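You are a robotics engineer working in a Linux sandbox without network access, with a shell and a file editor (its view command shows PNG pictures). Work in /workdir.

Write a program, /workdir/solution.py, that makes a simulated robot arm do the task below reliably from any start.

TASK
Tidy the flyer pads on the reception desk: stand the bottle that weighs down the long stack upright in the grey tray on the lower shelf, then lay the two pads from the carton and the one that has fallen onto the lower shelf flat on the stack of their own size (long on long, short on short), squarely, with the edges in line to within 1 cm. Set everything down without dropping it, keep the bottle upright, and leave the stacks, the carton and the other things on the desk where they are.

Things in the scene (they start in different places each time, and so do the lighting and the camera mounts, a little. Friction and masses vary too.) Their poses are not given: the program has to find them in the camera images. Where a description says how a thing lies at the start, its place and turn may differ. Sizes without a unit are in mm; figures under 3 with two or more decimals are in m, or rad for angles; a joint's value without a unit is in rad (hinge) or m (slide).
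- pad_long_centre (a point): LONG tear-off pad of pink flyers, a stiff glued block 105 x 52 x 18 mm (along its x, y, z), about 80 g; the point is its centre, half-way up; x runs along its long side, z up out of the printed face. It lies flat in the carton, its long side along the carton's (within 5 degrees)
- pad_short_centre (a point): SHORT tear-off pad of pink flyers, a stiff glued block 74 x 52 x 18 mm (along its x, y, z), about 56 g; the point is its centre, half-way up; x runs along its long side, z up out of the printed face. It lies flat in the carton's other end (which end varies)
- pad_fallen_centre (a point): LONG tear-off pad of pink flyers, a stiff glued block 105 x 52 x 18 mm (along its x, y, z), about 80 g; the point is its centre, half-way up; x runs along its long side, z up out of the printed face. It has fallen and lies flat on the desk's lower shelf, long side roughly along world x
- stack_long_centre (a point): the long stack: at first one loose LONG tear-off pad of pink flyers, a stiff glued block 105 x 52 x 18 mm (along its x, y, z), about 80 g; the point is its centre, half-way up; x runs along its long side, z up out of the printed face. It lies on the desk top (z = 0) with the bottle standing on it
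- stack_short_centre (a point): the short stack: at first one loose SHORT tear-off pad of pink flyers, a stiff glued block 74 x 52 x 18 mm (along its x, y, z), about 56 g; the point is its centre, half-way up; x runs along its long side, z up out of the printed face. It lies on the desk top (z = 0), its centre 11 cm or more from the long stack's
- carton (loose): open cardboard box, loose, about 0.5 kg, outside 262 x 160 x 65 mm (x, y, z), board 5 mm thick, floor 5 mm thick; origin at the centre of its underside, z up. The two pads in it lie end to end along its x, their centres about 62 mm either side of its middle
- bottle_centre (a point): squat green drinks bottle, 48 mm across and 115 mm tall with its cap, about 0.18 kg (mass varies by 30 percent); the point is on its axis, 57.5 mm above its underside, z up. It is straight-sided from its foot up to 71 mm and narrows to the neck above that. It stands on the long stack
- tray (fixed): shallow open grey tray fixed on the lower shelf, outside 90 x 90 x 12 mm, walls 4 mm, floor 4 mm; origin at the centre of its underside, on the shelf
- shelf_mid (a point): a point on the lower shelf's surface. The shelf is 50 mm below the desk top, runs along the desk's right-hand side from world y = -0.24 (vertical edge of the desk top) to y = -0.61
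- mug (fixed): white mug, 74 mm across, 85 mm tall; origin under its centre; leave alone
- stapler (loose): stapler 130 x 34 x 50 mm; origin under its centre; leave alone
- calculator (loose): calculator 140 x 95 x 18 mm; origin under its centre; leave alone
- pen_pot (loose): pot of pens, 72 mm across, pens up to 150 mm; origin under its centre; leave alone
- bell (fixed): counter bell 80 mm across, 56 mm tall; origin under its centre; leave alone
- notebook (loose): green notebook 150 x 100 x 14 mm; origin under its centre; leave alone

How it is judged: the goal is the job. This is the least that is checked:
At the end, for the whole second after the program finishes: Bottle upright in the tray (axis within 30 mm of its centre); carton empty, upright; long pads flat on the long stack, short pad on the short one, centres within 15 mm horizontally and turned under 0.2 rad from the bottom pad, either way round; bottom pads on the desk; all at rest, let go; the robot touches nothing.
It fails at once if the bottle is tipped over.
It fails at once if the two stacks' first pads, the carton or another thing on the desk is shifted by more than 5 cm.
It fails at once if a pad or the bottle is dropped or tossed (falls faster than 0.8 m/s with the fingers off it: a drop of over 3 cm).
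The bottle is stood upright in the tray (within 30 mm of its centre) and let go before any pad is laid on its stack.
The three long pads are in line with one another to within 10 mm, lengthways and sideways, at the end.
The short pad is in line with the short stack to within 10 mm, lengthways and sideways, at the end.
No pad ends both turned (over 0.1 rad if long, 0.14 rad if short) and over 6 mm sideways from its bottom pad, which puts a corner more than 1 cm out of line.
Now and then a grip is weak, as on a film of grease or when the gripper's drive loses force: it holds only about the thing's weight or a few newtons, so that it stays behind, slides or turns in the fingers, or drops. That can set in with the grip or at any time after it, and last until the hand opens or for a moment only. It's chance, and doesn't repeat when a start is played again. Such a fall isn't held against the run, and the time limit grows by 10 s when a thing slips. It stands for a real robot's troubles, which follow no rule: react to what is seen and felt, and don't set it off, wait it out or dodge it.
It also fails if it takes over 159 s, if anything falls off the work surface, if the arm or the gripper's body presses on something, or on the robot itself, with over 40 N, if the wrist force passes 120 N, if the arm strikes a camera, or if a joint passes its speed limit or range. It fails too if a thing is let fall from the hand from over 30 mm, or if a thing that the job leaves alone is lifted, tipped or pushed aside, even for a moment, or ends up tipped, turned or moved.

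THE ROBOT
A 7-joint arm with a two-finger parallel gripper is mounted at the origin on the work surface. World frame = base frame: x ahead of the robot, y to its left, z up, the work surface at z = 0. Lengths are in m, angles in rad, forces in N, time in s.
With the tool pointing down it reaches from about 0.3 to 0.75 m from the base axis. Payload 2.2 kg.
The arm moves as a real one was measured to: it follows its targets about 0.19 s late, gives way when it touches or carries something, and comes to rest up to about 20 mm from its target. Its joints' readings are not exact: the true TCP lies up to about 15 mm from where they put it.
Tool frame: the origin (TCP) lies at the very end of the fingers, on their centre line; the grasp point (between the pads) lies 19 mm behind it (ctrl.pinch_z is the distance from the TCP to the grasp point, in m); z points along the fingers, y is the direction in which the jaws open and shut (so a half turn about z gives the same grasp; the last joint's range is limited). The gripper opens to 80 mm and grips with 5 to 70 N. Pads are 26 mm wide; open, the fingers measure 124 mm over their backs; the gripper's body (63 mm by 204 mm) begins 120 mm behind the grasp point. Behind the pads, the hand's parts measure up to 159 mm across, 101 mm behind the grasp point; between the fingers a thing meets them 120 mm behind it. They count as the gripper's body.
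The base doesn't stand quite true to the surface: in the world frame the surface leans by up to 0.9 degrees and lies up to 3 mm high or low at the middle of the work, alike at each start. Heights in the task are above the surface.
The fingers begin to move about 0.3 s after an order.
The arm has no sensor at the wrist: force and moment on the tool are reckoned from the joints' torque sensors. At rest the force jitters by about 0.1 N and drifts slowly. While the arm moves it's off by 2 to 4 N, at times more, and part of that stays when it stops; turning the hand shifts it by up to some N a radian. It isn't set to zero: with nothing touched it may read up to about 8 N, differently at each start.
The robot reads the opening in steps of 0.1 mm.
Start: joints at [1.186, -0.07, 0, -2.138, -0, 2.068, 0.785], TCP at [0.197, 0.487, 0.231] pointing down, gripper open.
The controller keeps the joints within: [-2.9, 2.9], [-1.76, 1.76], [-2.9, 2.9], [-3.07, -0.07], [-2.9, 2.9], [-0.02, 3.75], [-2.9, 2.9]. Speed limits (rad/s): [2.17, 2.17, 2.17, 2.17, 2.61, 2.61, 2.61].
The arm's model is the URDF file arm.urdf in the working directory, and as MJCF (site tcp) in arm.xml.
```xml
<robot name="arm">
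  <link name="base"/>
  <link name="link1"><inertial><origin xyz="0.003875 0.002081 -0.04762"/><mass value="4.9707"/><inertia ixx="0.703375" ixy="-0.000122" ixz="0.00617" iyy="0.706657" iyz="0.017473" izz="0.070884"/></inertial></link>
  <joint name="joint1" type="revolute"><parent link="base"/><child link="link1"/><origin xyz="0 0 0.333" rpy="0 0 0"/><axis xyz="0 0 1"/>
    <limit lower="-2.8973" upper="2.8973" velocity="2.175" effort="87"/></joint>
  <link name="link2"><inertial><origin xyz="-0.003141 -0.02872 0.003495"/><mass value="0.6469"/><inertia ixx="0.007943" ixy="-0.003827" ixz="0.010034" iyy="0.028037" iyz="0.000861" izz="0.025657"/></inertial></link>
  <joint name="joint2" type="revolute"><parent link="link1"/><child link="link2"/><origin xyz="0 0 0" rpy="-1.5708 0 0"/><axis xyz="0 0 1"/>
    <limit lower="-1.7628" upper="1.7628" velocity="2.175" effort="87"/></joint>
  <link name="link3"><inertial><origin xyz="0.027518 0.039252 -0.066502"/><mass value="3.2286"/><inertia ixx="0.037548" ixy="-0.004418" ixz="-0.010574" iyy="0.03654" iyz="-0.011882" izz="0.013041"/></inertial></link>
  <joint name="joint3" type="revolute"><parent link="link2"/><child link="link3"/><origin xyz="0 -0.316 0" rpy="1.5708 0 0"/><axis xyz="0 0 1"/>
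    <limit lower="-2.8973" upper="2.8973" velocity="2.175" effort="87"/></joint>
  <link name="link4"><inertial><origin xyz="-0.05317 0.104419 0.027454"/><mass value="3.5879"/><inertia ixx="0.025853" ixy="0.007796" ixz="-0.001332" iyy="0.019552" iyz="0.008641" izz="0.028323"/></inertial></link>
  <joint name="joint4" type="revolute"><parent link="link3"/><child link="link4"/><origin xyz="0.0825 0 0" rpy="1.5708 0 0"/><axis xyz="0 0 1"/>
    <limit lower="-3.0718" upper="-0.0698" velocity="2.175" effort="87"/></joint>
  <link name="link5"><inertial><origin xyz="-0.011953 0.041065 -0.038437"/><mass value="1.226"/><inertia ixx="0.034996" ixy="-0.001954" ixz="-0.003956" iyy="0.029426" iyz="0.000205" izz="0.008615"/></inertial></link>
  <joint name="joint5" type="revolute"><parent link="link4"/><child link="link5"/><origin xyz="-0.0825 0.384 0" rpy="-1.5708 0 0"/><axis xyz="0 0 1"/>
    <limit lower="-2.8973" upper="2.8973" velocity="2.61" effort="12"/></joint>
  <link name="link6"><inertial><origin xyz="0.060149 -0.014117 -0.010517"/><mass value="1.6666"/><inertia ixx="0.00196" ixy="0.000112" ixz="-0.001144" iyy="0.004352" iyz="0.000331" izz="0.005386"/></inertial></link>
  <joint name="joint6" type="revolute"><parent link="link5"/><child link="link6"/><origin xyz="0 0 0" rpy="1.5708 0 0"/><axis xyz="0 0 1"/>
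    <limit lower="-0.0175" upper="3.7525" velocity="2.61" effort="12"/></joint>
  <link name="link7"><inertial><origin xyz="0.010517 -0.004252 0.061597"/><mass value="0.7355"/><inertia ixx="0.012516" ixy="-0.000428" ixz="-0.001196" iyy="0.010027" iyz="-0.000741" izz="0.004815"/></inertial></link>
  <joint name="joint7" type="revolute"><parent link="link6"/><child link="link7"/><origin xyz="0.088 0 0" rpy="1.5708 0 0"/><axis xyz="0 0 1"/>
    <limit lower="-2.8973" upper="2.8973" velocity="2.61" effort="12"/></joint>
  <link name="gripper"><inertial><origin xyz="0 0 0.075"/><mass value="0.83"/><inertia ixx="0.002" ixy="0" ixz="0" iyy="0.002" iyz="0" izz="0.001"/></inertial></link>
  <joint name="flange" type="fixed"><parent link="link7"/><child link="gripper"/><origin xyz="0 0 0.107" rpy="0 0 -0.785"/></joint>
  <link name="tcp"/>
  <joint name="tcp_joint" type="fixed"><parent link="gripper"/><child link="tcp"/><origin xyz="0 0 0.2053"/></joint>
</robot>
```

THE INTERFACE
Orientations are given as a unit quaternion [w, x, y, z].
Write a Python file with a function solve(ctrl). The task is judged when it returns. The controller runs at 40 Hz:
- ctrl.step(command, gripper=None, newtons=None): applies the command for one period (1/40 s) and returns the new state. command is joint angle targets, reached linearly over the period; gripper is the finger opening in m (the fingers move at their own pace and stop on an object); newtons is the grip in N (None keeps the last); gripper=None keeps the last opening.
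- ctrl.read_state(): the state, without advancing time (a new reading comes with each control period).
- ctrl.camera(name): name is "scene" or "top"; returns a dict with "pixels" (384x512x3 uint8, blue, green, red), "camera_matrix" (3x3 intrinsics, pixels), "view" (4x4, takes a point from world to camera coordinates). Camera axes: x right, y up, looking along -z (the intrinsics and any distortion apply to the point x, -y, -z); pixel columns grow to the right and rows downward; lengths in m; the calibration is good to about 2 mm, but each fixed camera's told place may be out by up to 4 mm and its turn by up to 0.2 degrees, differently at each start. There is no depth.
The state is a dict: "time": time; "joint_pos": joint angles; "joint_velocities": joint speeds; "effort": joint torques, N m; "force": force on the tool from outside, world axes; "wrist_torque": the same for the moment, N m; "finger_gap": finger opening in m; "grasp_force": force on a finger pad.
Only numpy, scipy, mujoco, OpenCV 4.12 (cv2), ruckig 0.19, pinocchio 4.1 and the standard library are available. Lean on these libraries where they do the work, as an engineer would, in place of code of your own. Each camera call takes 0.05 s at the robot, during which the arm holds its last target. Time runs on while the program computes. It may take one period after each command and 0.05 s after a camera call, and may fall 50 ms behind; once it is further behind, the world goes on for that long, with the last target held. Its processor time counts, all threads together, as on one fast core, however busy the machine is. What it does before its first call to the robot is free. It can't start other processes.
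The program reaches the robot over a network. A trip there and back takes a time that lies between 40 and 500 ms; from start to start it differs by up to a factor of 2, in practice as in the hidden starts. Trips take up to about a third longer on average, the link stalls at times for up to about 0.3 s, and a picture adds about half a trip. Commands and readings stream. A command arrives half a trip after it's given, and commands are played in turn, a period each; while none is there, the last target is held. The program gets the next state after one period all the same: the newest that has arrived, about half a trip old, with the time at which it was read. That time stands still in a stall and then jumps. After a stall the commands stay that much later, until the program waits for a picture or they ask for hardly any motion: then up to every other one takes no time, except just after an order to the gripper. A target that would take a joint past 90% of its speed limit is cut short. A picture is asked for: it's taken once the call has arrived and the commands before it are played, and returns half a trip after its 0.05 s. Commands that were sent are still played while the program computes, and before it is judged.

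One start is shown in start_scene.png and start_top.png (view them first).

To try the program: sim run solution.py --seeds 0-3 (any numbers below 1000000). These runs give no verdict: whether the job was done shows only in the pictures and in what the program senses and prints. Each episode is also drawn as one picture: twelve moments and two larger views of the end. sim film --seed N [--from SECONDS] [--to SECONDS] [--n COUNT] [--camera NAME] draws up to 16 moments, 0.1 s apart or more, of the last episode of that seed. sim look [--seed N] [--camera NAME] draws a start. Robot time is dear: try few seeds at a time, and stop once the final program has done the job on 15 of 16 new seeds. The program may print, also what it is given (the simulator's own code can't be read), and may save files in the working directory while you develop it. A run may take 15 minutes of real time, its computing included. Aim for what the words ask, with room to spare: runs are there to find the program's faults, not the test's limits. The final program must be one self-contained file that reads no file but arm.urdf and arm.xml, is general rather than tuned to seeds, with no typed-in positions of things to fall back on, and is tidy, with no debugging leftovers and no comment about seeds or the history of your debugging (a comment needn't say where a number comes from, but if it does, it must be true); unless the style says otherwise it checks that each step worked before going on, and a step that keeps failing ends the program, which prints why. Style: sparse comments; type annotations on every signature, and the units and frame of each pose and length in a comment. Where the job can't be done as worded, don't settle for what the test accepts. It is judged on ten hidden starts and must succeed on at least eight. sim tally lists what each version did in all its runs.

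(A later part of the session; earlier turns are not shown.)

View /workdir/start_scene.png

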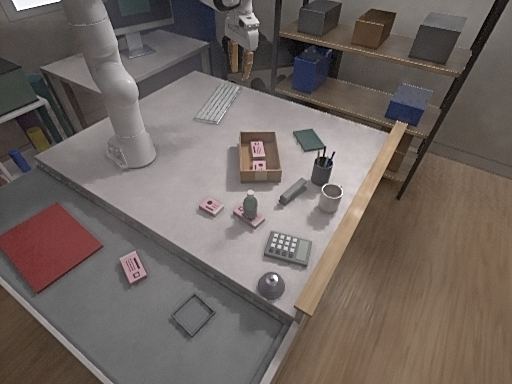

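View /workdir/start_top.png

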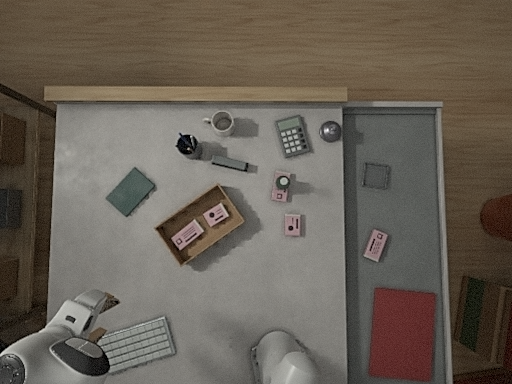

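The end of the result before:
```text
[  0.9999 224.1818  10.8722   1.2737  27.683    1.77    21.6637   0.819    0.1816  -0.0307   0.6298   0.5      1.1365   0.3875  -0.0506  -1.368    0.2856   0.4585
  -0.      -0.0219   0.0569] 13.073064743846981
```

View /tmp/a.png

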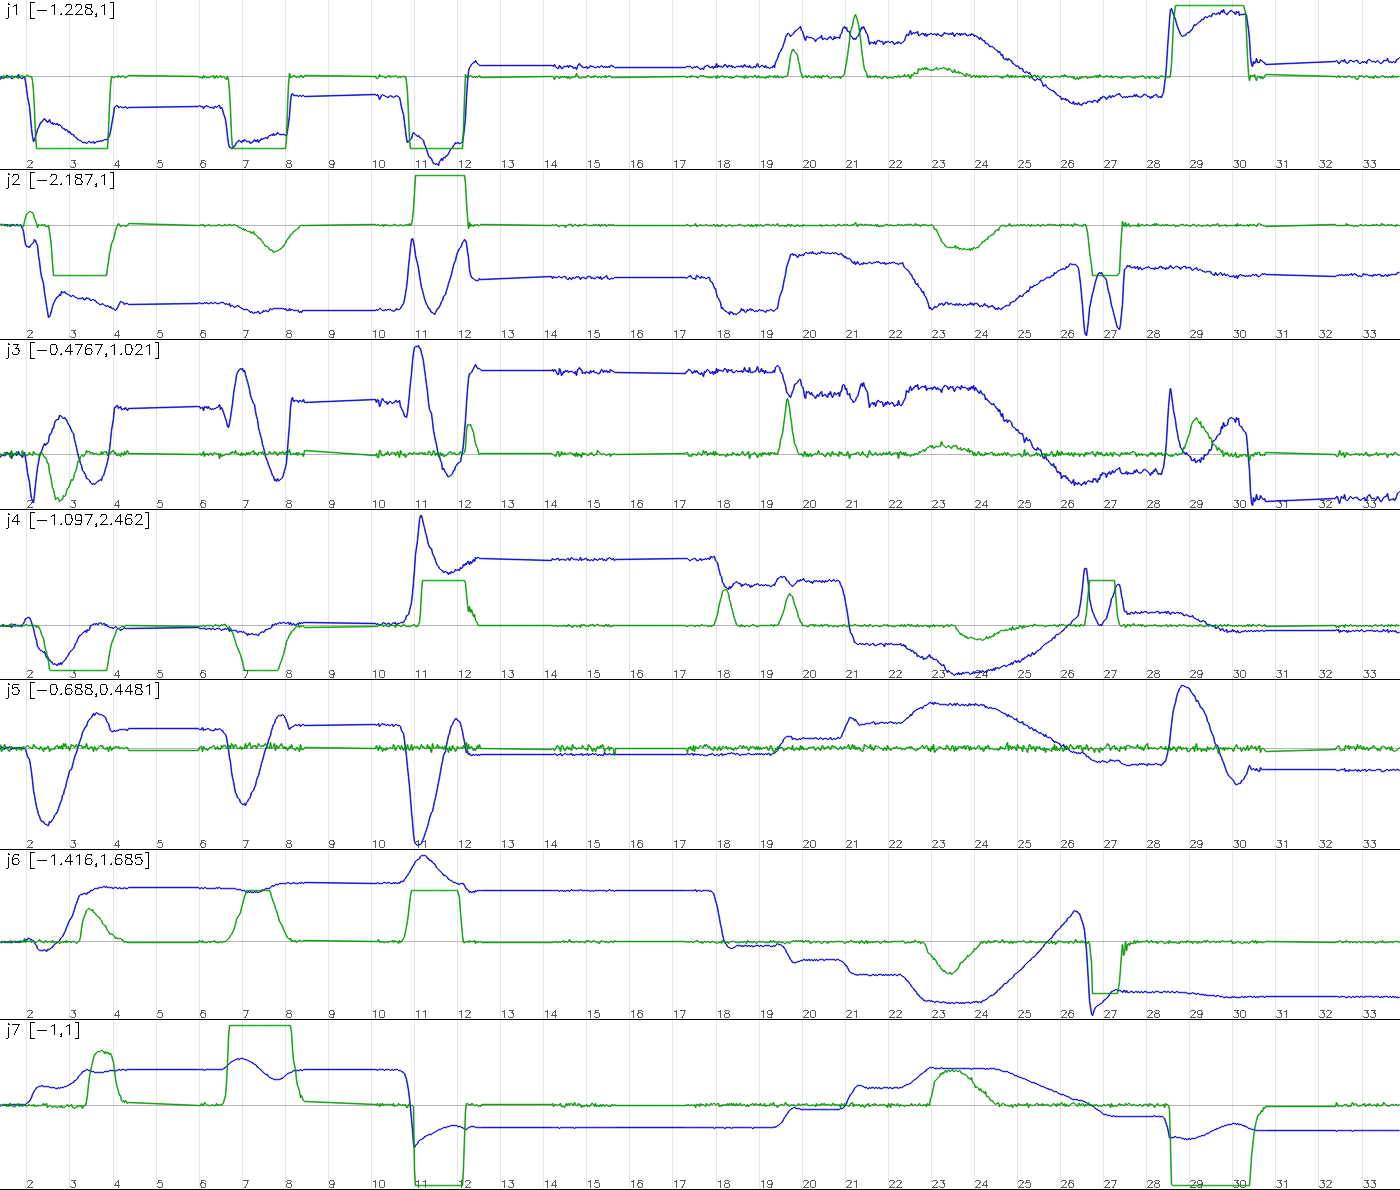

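```bash
cd /workdir; cat > dev/probe2.py <<'E'
import numpy as np, pickle, time, os, pinocchio as pin
M=pin.buildModelFromUrdf('arm.urdf');D=M.createData();F=M.getFrameId('tcp')
def fk(q):
    pin.framesForwardKinematics(M,D,q);return D.oMf[F].copy()
def ik(p,R,q):
    q=q.copy()
    for i in range(30):
        T=fk(q);e=np.r_[p-T.translation,pin.log3(R@T.rotation.T)]
        if np.abs(e).max()<1e-6:break
        J=pin.computeFrameJacobian(M,D,q,F,pin.LOCAL_WORLD_ALIGNED);J[:,2]=0
        q+=J.T@np.linalg.solve(J@J.T+1e-6*np.eye(6),e)
    return q
def down(a):
    c,s=np.cos(a),np.sin(a);return np.array([[c,s,0],[s,-c,0],[0,0,-1.]])
def solve(ctrl):
    log=[];pics=[]
    s=ctrl.read_state()
    q=np.array(s['joint_pos'])
    def step(c,g=None):
        s=ctrl.step(c,g);log.append((np.array(c),s));return s
    def snap(ns=('top','scene')):
        for n in ns:
            pics.append((n,ctrl.camera(n),ctrl.read_state()))
    snap()
    def go(p,a,T):
        nonlocal q
        q1=ik(np.array(p),down(a),q);n=int(T*40)
        for i in range(1,n+1):
            u=i/n;step(q+(q1-q)*(10*u**3-15*u**4+6*u**5))
        q=q1
        for i in range(20):s=step(q)
    def wig(T):
        w=np.array([1.1,1.5,1.9,1.3,2.3,1.7,2.1]);a=np.array([.07,.06,.07,.07,.12,.12,.12])
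        for i in range(int(T*40)):
            t=i/40;env=min(1,t/1,(T-t)/1);step(q+env*a*np.sin(w*t+np.arange(7)))
        for i in range(20):step(q)
    go([.42,.2,.25],.3,1.5);snap(['scene']);wig(9)
    go([.62,-.1,.25],-.8,2);snap(['scene']);wig(9)
    for p,a in [([.45,-.1,.18],-.8),([.45,-.1,.18],-.1),([.45,-.1,.18],-1.5),([.45,-.1,.18],.6),([.4,-.36,.04],-.5),([.52,-.36,.04],-1.3)]:
        if p[2]<.1 and fk(q).translation[2]>.1: go([.4,-.36,.18],a,1.2)
        go(p,a,1.3);snap(['scene'])
    pickle.dump((log,pics),open('dev/data/p2.pkl','wb'))
E
sim run dev/probe2.py --seeds 2
cat > dev/probe0.py <<'E'
import pickle,glob
def solve(ctrl):
    p=[(n,ctrl.camera(n),ctrl.read_state()) for n in('top','scene')]
    print(p[1][2]['time']-p[0][2]['time'])
    import hashlib
    h=hashlib.md5(p[0][1]['view'].tobytes()).hexdigest()[:6]
    pickle.dump(p,open(f'dev/data/s_{h}.pkl','wb'));print(h)
E
sim run dev/probe0.py --seeds 3-18 | grep -v -e peaks -e drawn -e printed
```

```text
seed 2: ran (45.31 s)
  peaks (forces smoothed over 0.04 s; joint_speed as a share of its limit): {'wrist_N': 1.83, 'joint_speed': 0.82}
seed 2 drawn, picture: /workdir/pics/film_2_2.png
1 run
seed 3: ran (2.9 s)
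    0.8
    e75e37
seed 4: ran (2.89 s)
    0.7916999999999998
    e5436d
seed 5: ran (2.82 s)
    0.7583000000000001
    6d6254
seed 6: ran (2.9 s)
    0.8
    e5ade5
seed 7: ran (2.9 s)
    0.8
    2562d8
seed 8: ran (2.7 s)
    0.7
    cdd647
seed 9: ran (2.74 s)
    0.7166999999999999
    b8cd59
seed 10: ran (2.55 s)
    0.625
    64e4c6
seed 11: ran (2.91 s)
    0.8083
    77d144
seed 12: ran (2.63 s)
    0.6666
    fac0cf
seed 13: ran (2.9 s)
    0.8
    bf8ff7
seed 14: ran (2.61 s)
    0.6500000000000001
    15bc93
seed 15: ran (2.9 s)
    0.8
    6a3d47
seed 16: ran (2.73 s)
    0.7165999999999999
    2aaa80
seed 17: ran (2.9 s)
    0.8
    5e19a8
seed 18: ran (2.77 s)
    0.7334
    4121d4
16 run
```

```bash
cd /workdir; cat > dev/ident.py <<'E'
import sys;sys.path.insert(0,'dev')
from probe1 import *;from plot import plot;import cv2
from scipy.optimize import least_squares
log,pics=pickle.load(open('dev/data/p2.pkl','rb'))
np.set_printoptions(precision=3,suppress=True,linewidth=170)
t=np.array([s['time'] for c,s in log]);C=np.array([c for c,s in log]);Q=np.array([s['joint_pos'] for c,s in log]);V=np.array([s['joint_velocities'] for c,s in log])
dt=np.diff(t);print([(i,round(t[i],2),round(d,3)) for i,d in enumerate(dt) if abs(d-.025)>.002])
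from scipy.signal import savgol_filter
V=savgol_filter(Q,5,2,deriv=1,delta=.025,axis=0)
A=savgol_filter(Q,9,3,deriv=2,delta=.025,axis=0)
Js=np.array([pin.computeFrameJacobian(M,D,q,F,pin.LOCAL_WORLD_ALIGNED) for q in Q])
arm=np.array([.161,.236,.154,.104,.0567,.0485,.033])
G=np.array([pin.computeGeneralizedGravity(M,D,q).copy() for q in Q])
I=np.array([pin.rnea(M,D,q,v,a)+arm*a for q,v,a in zip(Q,V,A)])-G
seg=np.r_[0,np.cumsum(dt>.4)];ns=seg.max()+1
def tau(x):
    idx=np.arange(len(C))-x[36:][seg]
    Cd=np.stack([np.interp(idx,np.arange(len(C)),C[:,j]) for j in range(7)],1)
    Kq=np.array([40,30,50,25,35,25,10.])*x[0];Kx=np.r_[[x[1]]*3,[x[2]]*3];Bq=x[21:28];Bx=np.r_[[x[4]]*3,[x[5]]*3]
    e=Cd-Q
    J=Js.copy()
    R=np.array([0,0,x[6]]) 
    J[:,0]+=Js[:,4]*x[6];J[:,1]-=Js[:,3]*x[6]
    return e*Kq+np.einsum('nij,ni->nj',J,Kx*np.einsum('nij,nj->ni',J,e)-Bx*np.einsum('nij,nj->ni',J,V))-Bq*V-I
mv=(np.abs(V)>0.015)
for i in np.where(dt>.03)[0]: mv[max(0,i-5):i+6]=0
def res(x):
    return ((tau(x)-(x[7:14]+x[28:35]*np.abs(G))*np.sign(V)-x[14:21])*mv).ravel()
x0=np.r_[1,400,15,1,37,2,0.2,np.ones(7)*.5,np.zeros(7),4,6,5,5,3,2,1,np.zeros(8),[21]*ns]
r=least_squares(lambda x:np.r_[res(x),(x[0]-1)*100,x[28:35]*10],x0,loss='soft_l1',f_scale=.1,x_scale='jac');x=r.x
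print(x[:7],'\nFc',x[7:14],'\nbias',x[14:21],'\nB',x[21:28],'\nload',x[28:35],x[36:],r.cost)
T=tau(r.x)
plot([(f'j{j+1}',t,np.c_[np.clip(T[:,j],-3,3),np.clip(V[:,j]*20,-1,1)]) for j in range(7)],'/tmp/a.png')
E
python dev/ident.py
```

View /tmp/a.png

```text
[(79, np.float64(3.35), np.float64(0.825)), (559, np.float64(16.15), np.float64(0.833)), (1011, np.float64(28.26), np.float64(0.825)), (1083, np.float64(30.86), np.float64(0.825)), (1155, np.float64(33.46), np.float64(0.825)), (1227, np.float64(36.06), np.float64(0.825)), (1367, np.float64(40.36), np.float64(0.825))]
[  0.73  273.025   8.08    1.     31.416   1.143   0.206] 
Fc [0.548 0.635 0.521 0.384 0.503 0.602 0.293] 
bias [ 0.035 -1.132  0.046  0.526  0.195  0.105  0.05 ] 
B [4.507 5.321 4.85  4.499 3.192 1.896 1.109] 
load [-0.     0.005 -0.017  0.014  0.001 -0.006 -0.   ] [21.829 21.812 21.801 21.852 21.794 23.745 21.729 21.543] 24.78309406315163
```

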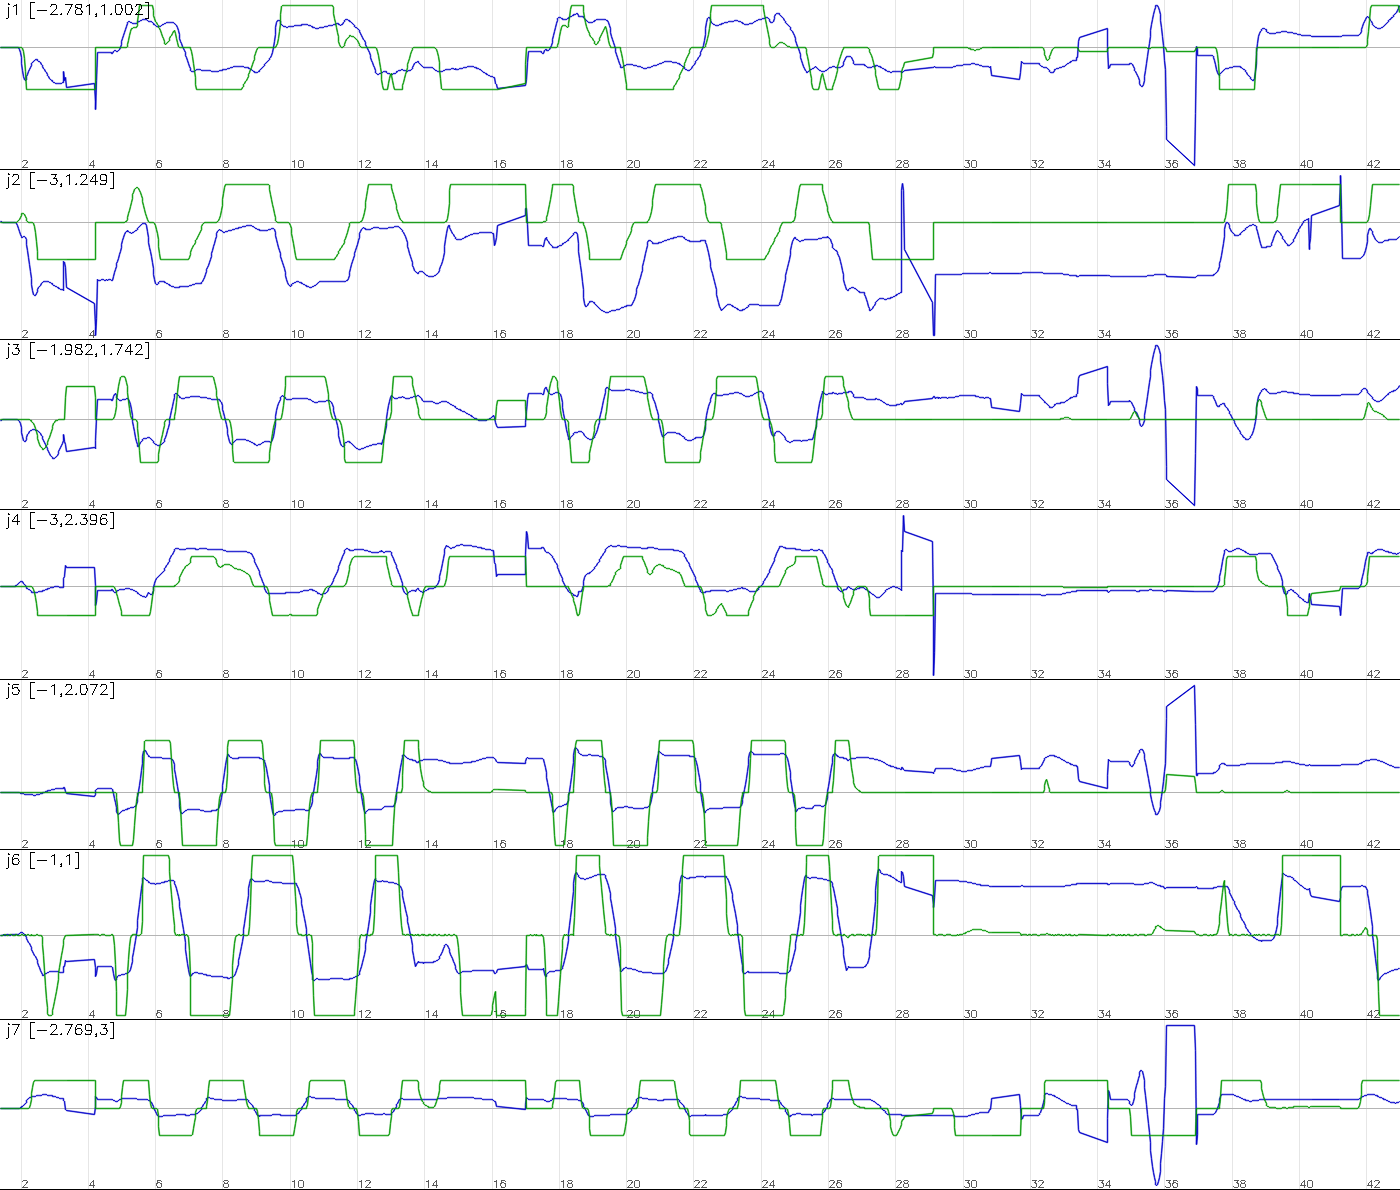

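```bash
cd /workdir; cat > dev/ident.py <<'E'
import sys;sys.path.insert(0,'dev')
from probe1 import *;from plot import plot;import cv2
from scipy.optimize import least_squares
from scipy.signal import savgol_filter
np.set_printoptions(precision=3,suppress=True,linewidth=170)
log,pics=pickle.load(open(sys.argv[1],'rb'))[:2]
t=np.array([s['time'] for c,s in log]);C=np.array([c for c,s in log]);Q=np.array([s['joint_pos'] for c,s in log])
dt=np.diff(t)
V=savgol_filter(Q,5,2,deriv=1,delta=.025,axis=0)
A=savgol_filter(Q,7,3,deriv=2,delta=.025,axis=0)
def Jf(q):
    J=pin.computeFrameJacobian(M,D,q,F,pin.LOCAL_WORLD_ALIGNED).copy();r=-fk(q).rotation[:,2]*.2053
    J[:3]+=np.cross(J[3:].T,r).T;return J
Js=np.array([Jf(q) for q in Q]);Rs=np.array([fk(q).rotation for q in Q])
arm=np.array([.161,.236,.154,.104,.0567,.0485,.033])
G=np.array([pin.computeGeneralizedGravity(M,D,q).copy() for q in Q])
I=np.array([pin.rnea(M,D,q,v,a)+arm*a for q,v,a in zip(Q,V,A)])-G
seg=np.r_[0,np.cumsum(dt>.4)];ns=seg.max()+1
st=np.array([np.argmax(seg==k) for k in seg])
def tau(x):
    idx=np.maximum(np.arange(len(C))-x[40],st-1)
    Cd=np.stack([np.interp(idx,np.arange(len(C)),C[:,j]) for j in range(7)],1)
    Kq=np.array([40,30,50,25,35,25,10.]);Kx=np.r_[[x[1]]*3,[x[2]]*3];Bq=x[21:28];Bx=np.r_[[x[4]]*3,[x[5]]*3]
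    e=Cd-Q;J=Js
    w=np.c_[np.zeros((len(Q),2)),np.full(len(Q),x[3]),np.cross(Rs@np.r_[x[35:37],0],[0,0,1])]
    return e*Kq+np.einsum('nij,ni->nj',J,Kx*np.einsum('nij,nj->ni',J,e)-Bx*np.einsum('nij,nj->ni',J,V)-w)-Bq*V-I*x[0]
mv=(np.abs(V)>0.015)&(np.abs(V).max(1)<.5)[:,None]
for i in np.where(dt>.03)[0]: mv[max(0,i-5):i+6]=0
def res(x):
    return ((tau(x)-(x[7:14]+x[28:35]*np.abs(G))*np.sign(V)-x[14:21])*mv).ravel()
x0=np.r_[1,400,15,1,37,2,0.2,np.ones(7)*.5,np.zeros(7),4,6,5,5,3,2,1,np.zeros(12),21]
FIX=len(sys.argv)>2
r=least_squares(lambda x:np.r_[res(x),x[28:35]*10,x[14:21]*.5,(x-x0)*1e-3,FIX*(x-x0)[[1,2]]*10],x0,loss='soft_l1',f_scale=.1,x_scale='jac');x=r.x
print(x[:7],'\nFc',x[7:14],'\nbias',x[14:21],'\nB',x[21:28],'\nload',x[28:35],x[35:],r.cost,mv.sum())
T=tau(r.x)
plot([(f'j{j+1}',t,np.c_[np.clip(T[:,j],-2,2),np.clip(V[:,j]*20,-1,1)]) for j in range(7)],'/tmp/a.png')
E
python dev/ident.py dev/data/p1.pkl 1;python dev/ident.py dev/data/p2.pkl 1;python dev/ident.py dev/data/p2.pkl
cat > /tmp/a.py <<'E'
import sys;sys.path.insert(0,'dev')
from probe1 import *;import cv2
log,pics=pickle.load(open('dev/data/p2.pkl','rb'))
ims=[]
for n,c,s in pics[1:]:
    T=fk(s['joint_pos']);im=c['pixels']
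    def pr(p):
        x=(c['view']@np.r_[p,1])[:3]*[1,-1,-1];u=c['camera_matrix']@x;return u[:2]/u[2]
    u=pr(T.translation-T.rotation[:,2]*.07).astype(int)
    im=cv2.copyMakeBorder(im,40,40,40,40,0)[u[1]:u[1]+80,u[0]:u[0]+80];im=cv2.resize(im,None,fx=6,fy=6,interpolation=cv2.INTER_CUBIC)
    for sg in(-1,1):
      for sx in (-1,1):
       for z in (0,.12):
        v=(pr(T.translation+T.rotation@[sx*.013,sg*s['finger_gap']/2,-z])-u+40+.5)*6-.5;cv2.circle(im,tuple(v.astype(int).tolist()),2,(0,255,0),-1)
    ims.append(im)
cv2.imwrite('/tmp/b.png',np.vstack([np.hstack(ims[i:i+3]) for i in (0,3,6)]))
E
python /tmp/a.py
```

View /tmp/a.png

View /tmp/b.png

```text
[  1.065 400.     15.      3.714  37.257   2.014   0.2  ] 
Fc [0.821 0.648 0.947 0.757 0.5   0.841 0.452] 
bias [ 0.086 -0.034  0.    -0.573 -0.     0.199  0.072] 
B [5.158 6.945 5.213 5.632 3.    2.069 1.006] 
load [ 0.     0.017 -0.     0.009 -0.    -0.    -0.   ] [-0.406 -0.073  0.     0.     0.    22.737] 0.4941946499670594 722
[  1.043 400.     14.999   3.472  36.366   1.976   0.2  ] 
Fc [0.759 0.784 0.742 0.845 0.718 0.848 0.456] 
bias [ 0.048  0.073  0.048 -0.658  0.094  0.039  0.072] 
B [5.296 6.757 5.291 5.585 3.353 1.999 1.022] 
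load [ 0.     0.012  0.001  0.005 -0.     0.     0.   ] [-0.237 -0.143  0.     0.     0.    22.812] 2.9531744729513103 4064
[  1.01  385.04   14.032   3.367  34.604   1.826   0.2  ] 
Fc [0.746 0.765 0.736 0.826 0.707 0.834 0.438] 
bias [ 0.048  0.074  0.049 -0.65   0.095  0.031  0.069] 
B [5.402 6.72  5.377 5.607 3.383 2.019 1.06 ] 
load [-0.     0.012  0.001  0.005 -0.     0.     0.   ] [-0.229 -0.136  0.     0.     0.    22.813] 2.8611568707051718 4064
```

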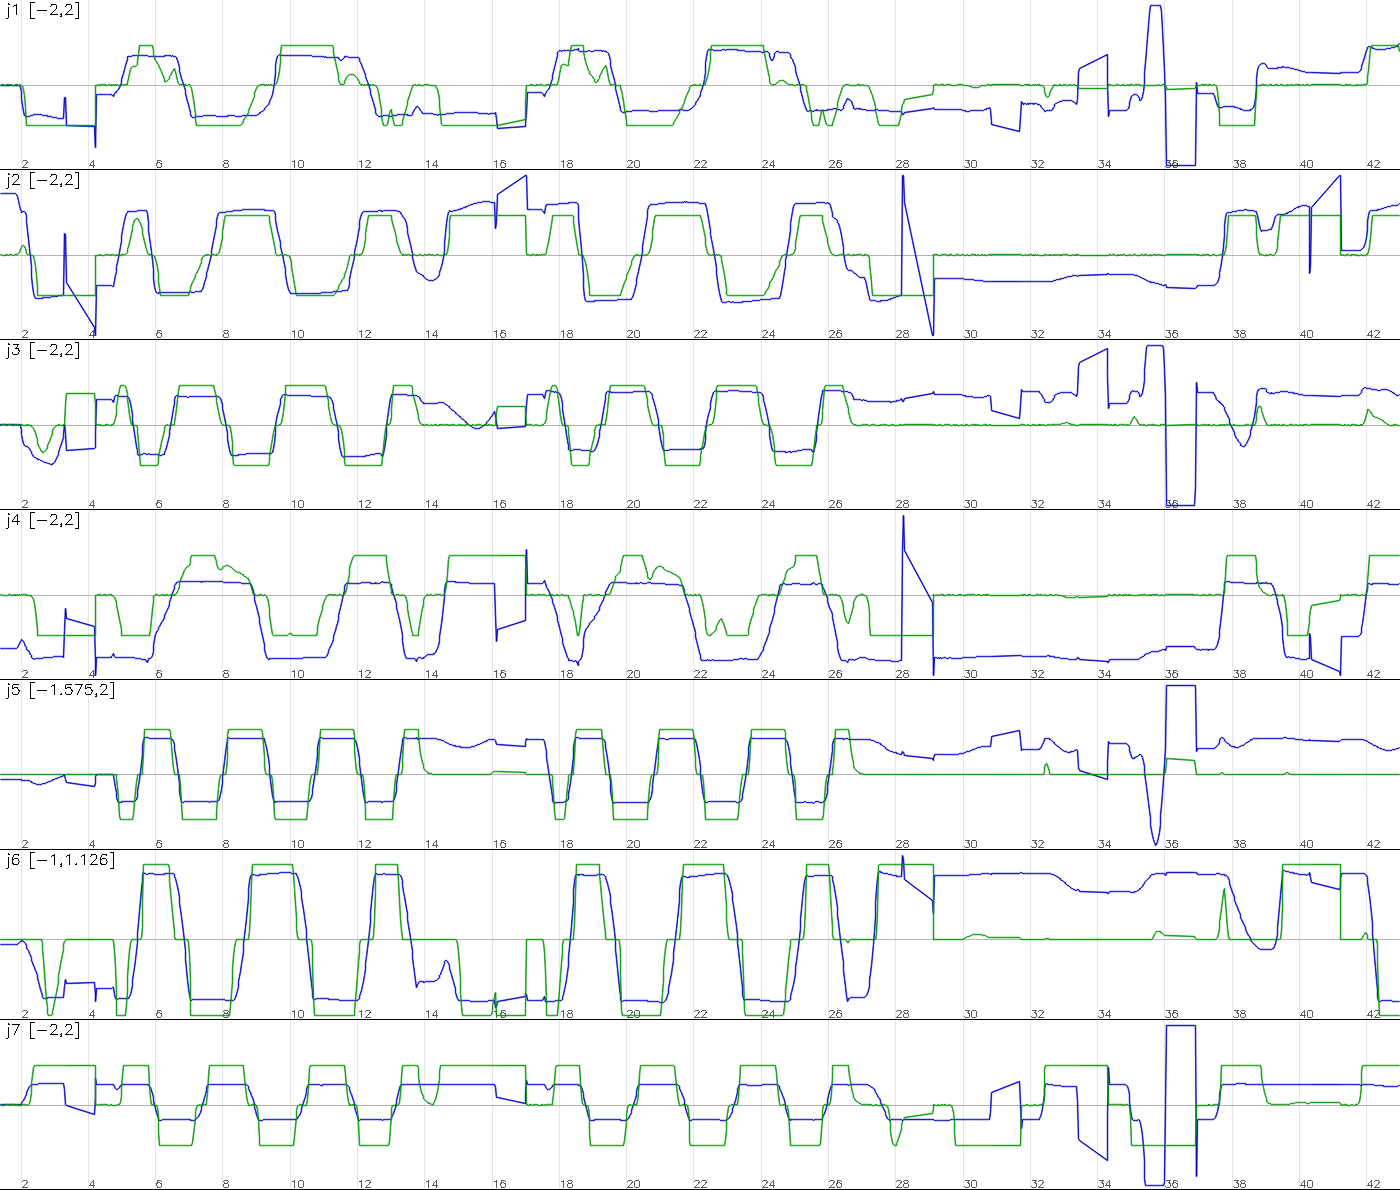

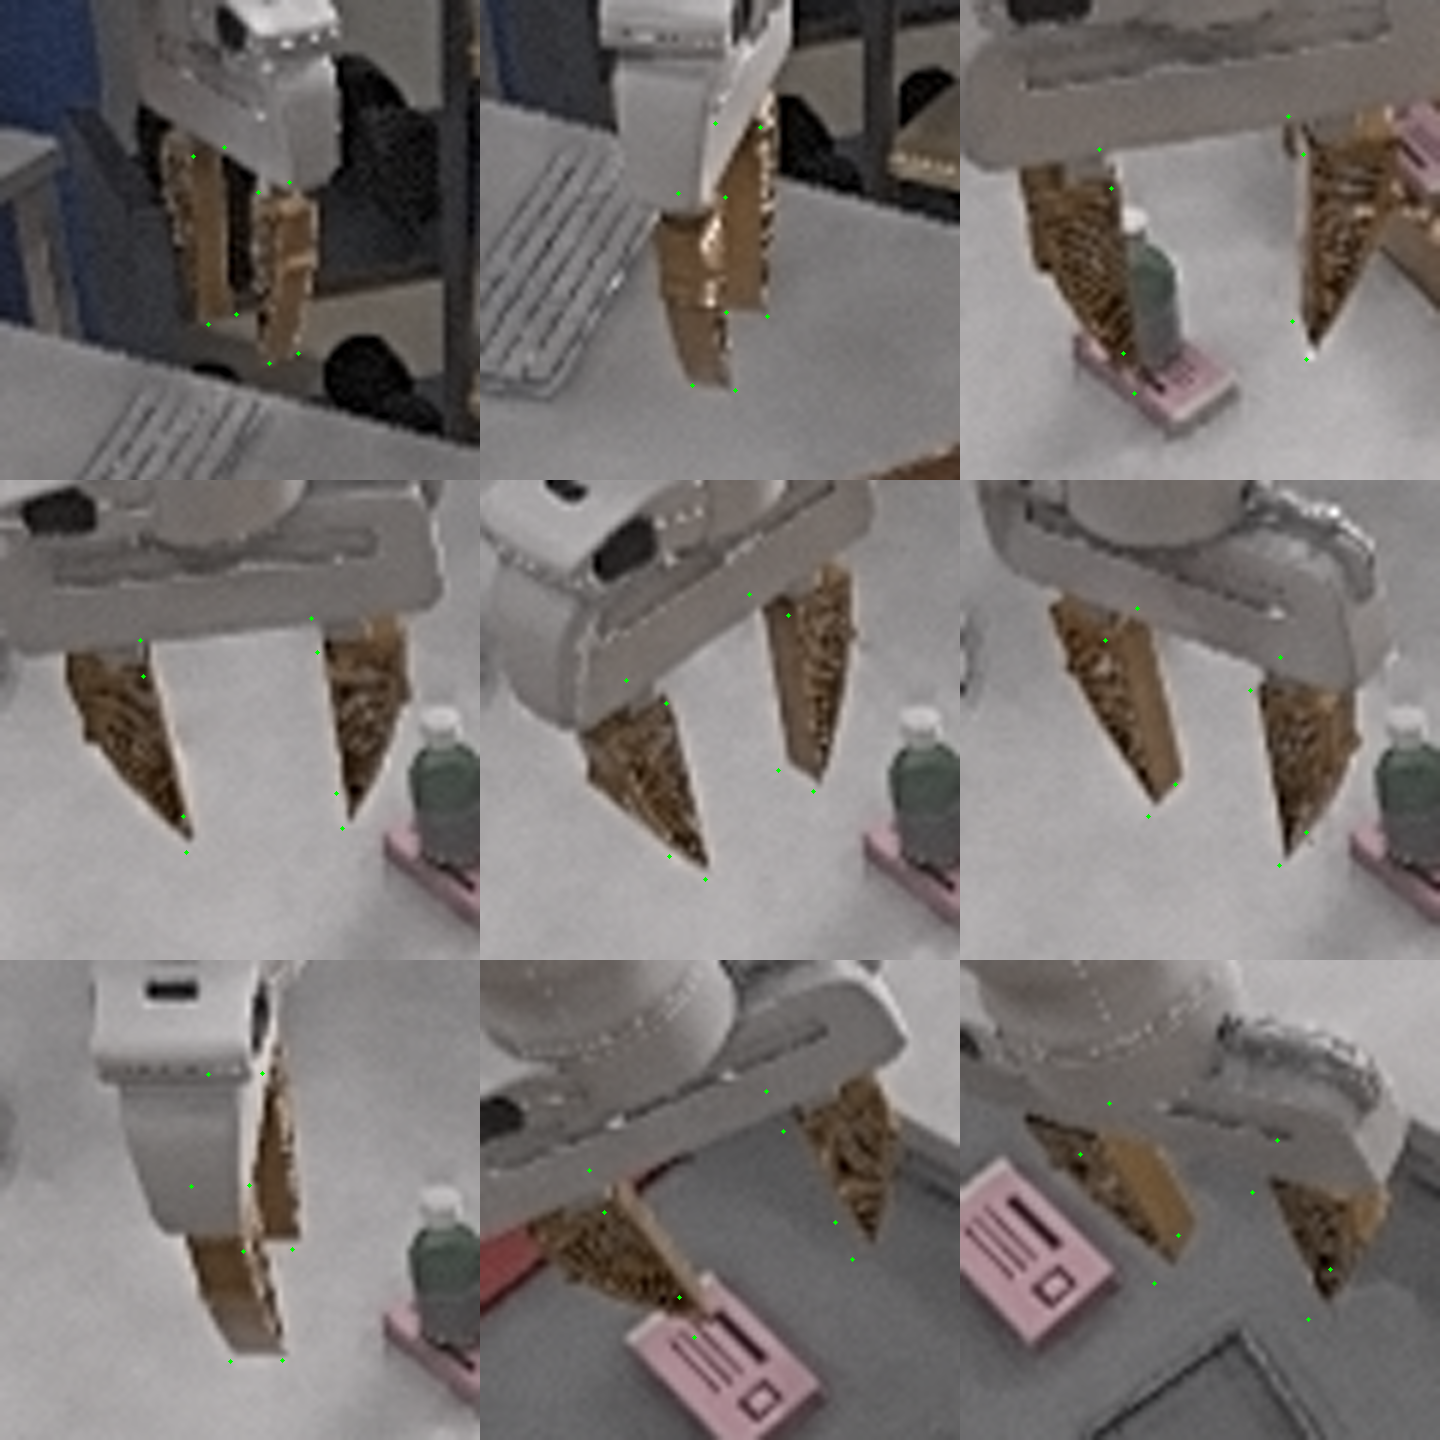

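```bash
cd /workdir; cat > dev/common.py <<'E'
import pickle,glob,numpy as np,cv2,os
np.set_printoptions(precision=4,suppress=True,linewidth=170)
def starts():
    out=[pickle.load(open(f'/workdir/dev/data/p{i}.pkl','rb'))[1][:2] for i in (1,2)]
    out+=[pickle.load(open(f,'rb')) for f in sorted(glob.glob('/workdir/dev/data/s_*.pkl'),key=os.path.getmtime)]
    return out
def P(c): return c['camera_matrix']@np.diag([1,-1,-1.])@c['view'][:3]
def ortho(c,z,x0,x1,y0,y1,r):
    A=np.array([[0,-r,x1],[-r,0,y1],[0,0,z],[0,0,1]])
    return cv2.warpPerspective(c['pixels'],P(c)@A,(int((y1-y0)/r),int((x1-x0)/r)),flags=cv2.INTER_CUBIC|cv2.WARP_INVERSE_MAP)
def grid(ims,n):
    ims=list(ims)
    while len(ims)%n: ims.append(np.zeros_like(ims[0]))
    return np.vstack([np.hstack(ims[i:i+n]) for i in range(0,len(ims),n)])
E
cat > /tmp/a.py <<'E'
import sys;sys.path.insert(0,'dev')
from common import *
S=starts()
ims=[ortho(s[0][1],0,.2,.82,-.62,.55,.0022) for s in S]
for i,im in enumerate(ims):cv2.putText(im,str(i+1),(5,270),0,.6,(0,0,255),2)
cv2.imwrite('/tmp/a.png',grid(ims,3))
for s in S:
    print([np.r_[np.linalg.inv(c['view'])[:3,3],c['camera_matrix'][0,0]] for n,c,_ in s], s[0][2]['joint_pos'][:4])
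E
python /tmp/a.py
```

View /tmp/a.png

```text
[array([  0.4199,   0.0669,   1.2002, 336.4054]), array([  0.9277,  -0.5906,   0.8087, 293.118 ])] [ 1.186  -0.0655 -0.     -2.1373]
[array([  0.4295,   0.0848,   1.2034, 336.4054]), array([  0.9454,  -0.5641,   0.8332, 293.118 ])] [ 1.186  -0.0655 -0.     -2.1373]
[array([  0.4289,   0.0795,   1.1917, 336.4054]), array([  0.9309,  -0.5821,   0.8319, 293.118 ])] [ 1.186  -0.0655 -0.     -2.1373]
[array([  0.4205,   0.0541,   1.2044, 336.4054]), array([  0.9418,  -0.5543,   0.8323, 293.118 ])] [ 1.186  -0.0655  0.     -2.1373]
[array([  0.4569,   0.053 ,   1.1929, 336.4054]), array([  0.9266,  -0.5762,   0.838 , 293.118 ])] [ 1.186  -0.0655 -0.     -2.1373]
[array([  0.4428,   0.0679,   1.2049, 336.4054]), array([  0.944 ,  -0.58  ,   0.8343, 293.118 ])] [ 1.186  -0.0655  0.     -2.1373]
[array([  0.4174,   0.0586,   1.1836, 336.4054]), array([  0.9206,  -0.5874,   0.8073, 293.118 ])] [ 1.186  -0.0655 -0.     -2.1373]
[array([  0.4554,   0.059 ,   1.2105, 336.4054]), array([  0.9287,  -0.5656,   0.8299, 293.118 ])] [ 1.186  -0.0655 -0.     -2.1373]
[array([  0.4279,   0.0658,   1.204 , 336.4054]), array([  0.9344,  -0.5627,   0.819 , 293.118 ])] [ 1.186  -0.0655 -0.     -2.1373]
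[array([  0.4509,   0.077 ,   1.1948, 336.4054]), array([  0.9579,  -0.5705,   0.8076, 293.118 ])] [ 1.186  -0.0655 -0.     -2.1373]
[array([  0.4268,   0.0594,   1.21  , 336.4054]), array([  0.9206,  -0.5528,   0.8318, 293.118 ])] [ 1.186  -0.0655 -0.     -2.1373]
[array([  0.4396,   0.074 ,   1.1935, 336.4054]), array([  0.9322,  -0.5646,   0.8429, 293.118 ])] [ 1.186  -0.0655 -0.     -2.1373]
[array([  0.4531,   0.064 ,   1.2056, 336.4054]), array([  0.9506,  -0.5691,   0.836 , 293.118 ])] [ 1.186  -0.0655 -0.     -2.1373]
[array([  0.4503,   0.0654,   1.197 , 336.4054]), array([  0.9449,  -0.5805,   0.8258, 293.118 ])] [ 1.186  -0.0655  0.     -2.1373]
[array([  0.4251,   0.0718,   1.204 , 336.4054]), array([  0.9283,  -0.5936,   0.8188, 293.118 ])] [ 1.186  -0.0655 -0.     -2.1373]
[array([  0.4312,   0.0449,   1.2013, 336.4054]), array([  0.9493,  -0.5736,   0.8208, 293.118 ])] [ 1.186  -0.0655 -0.     -2.1373]
[array([  0.4581,   0.0786,   1.1904, 336.4054]), array([  0.9374,  -0.5861,   0.831 , 293.118 ])] [ 1.186  -0.0655  0.     -2.1373]
[array([  0.4389,   0.0504,   1.2045, 336.4054]), array([  0.938 ,  -0.5659,   0.8133, 293.118 ])] [ 1.186  -0.0655  0.     -2.1373]
```

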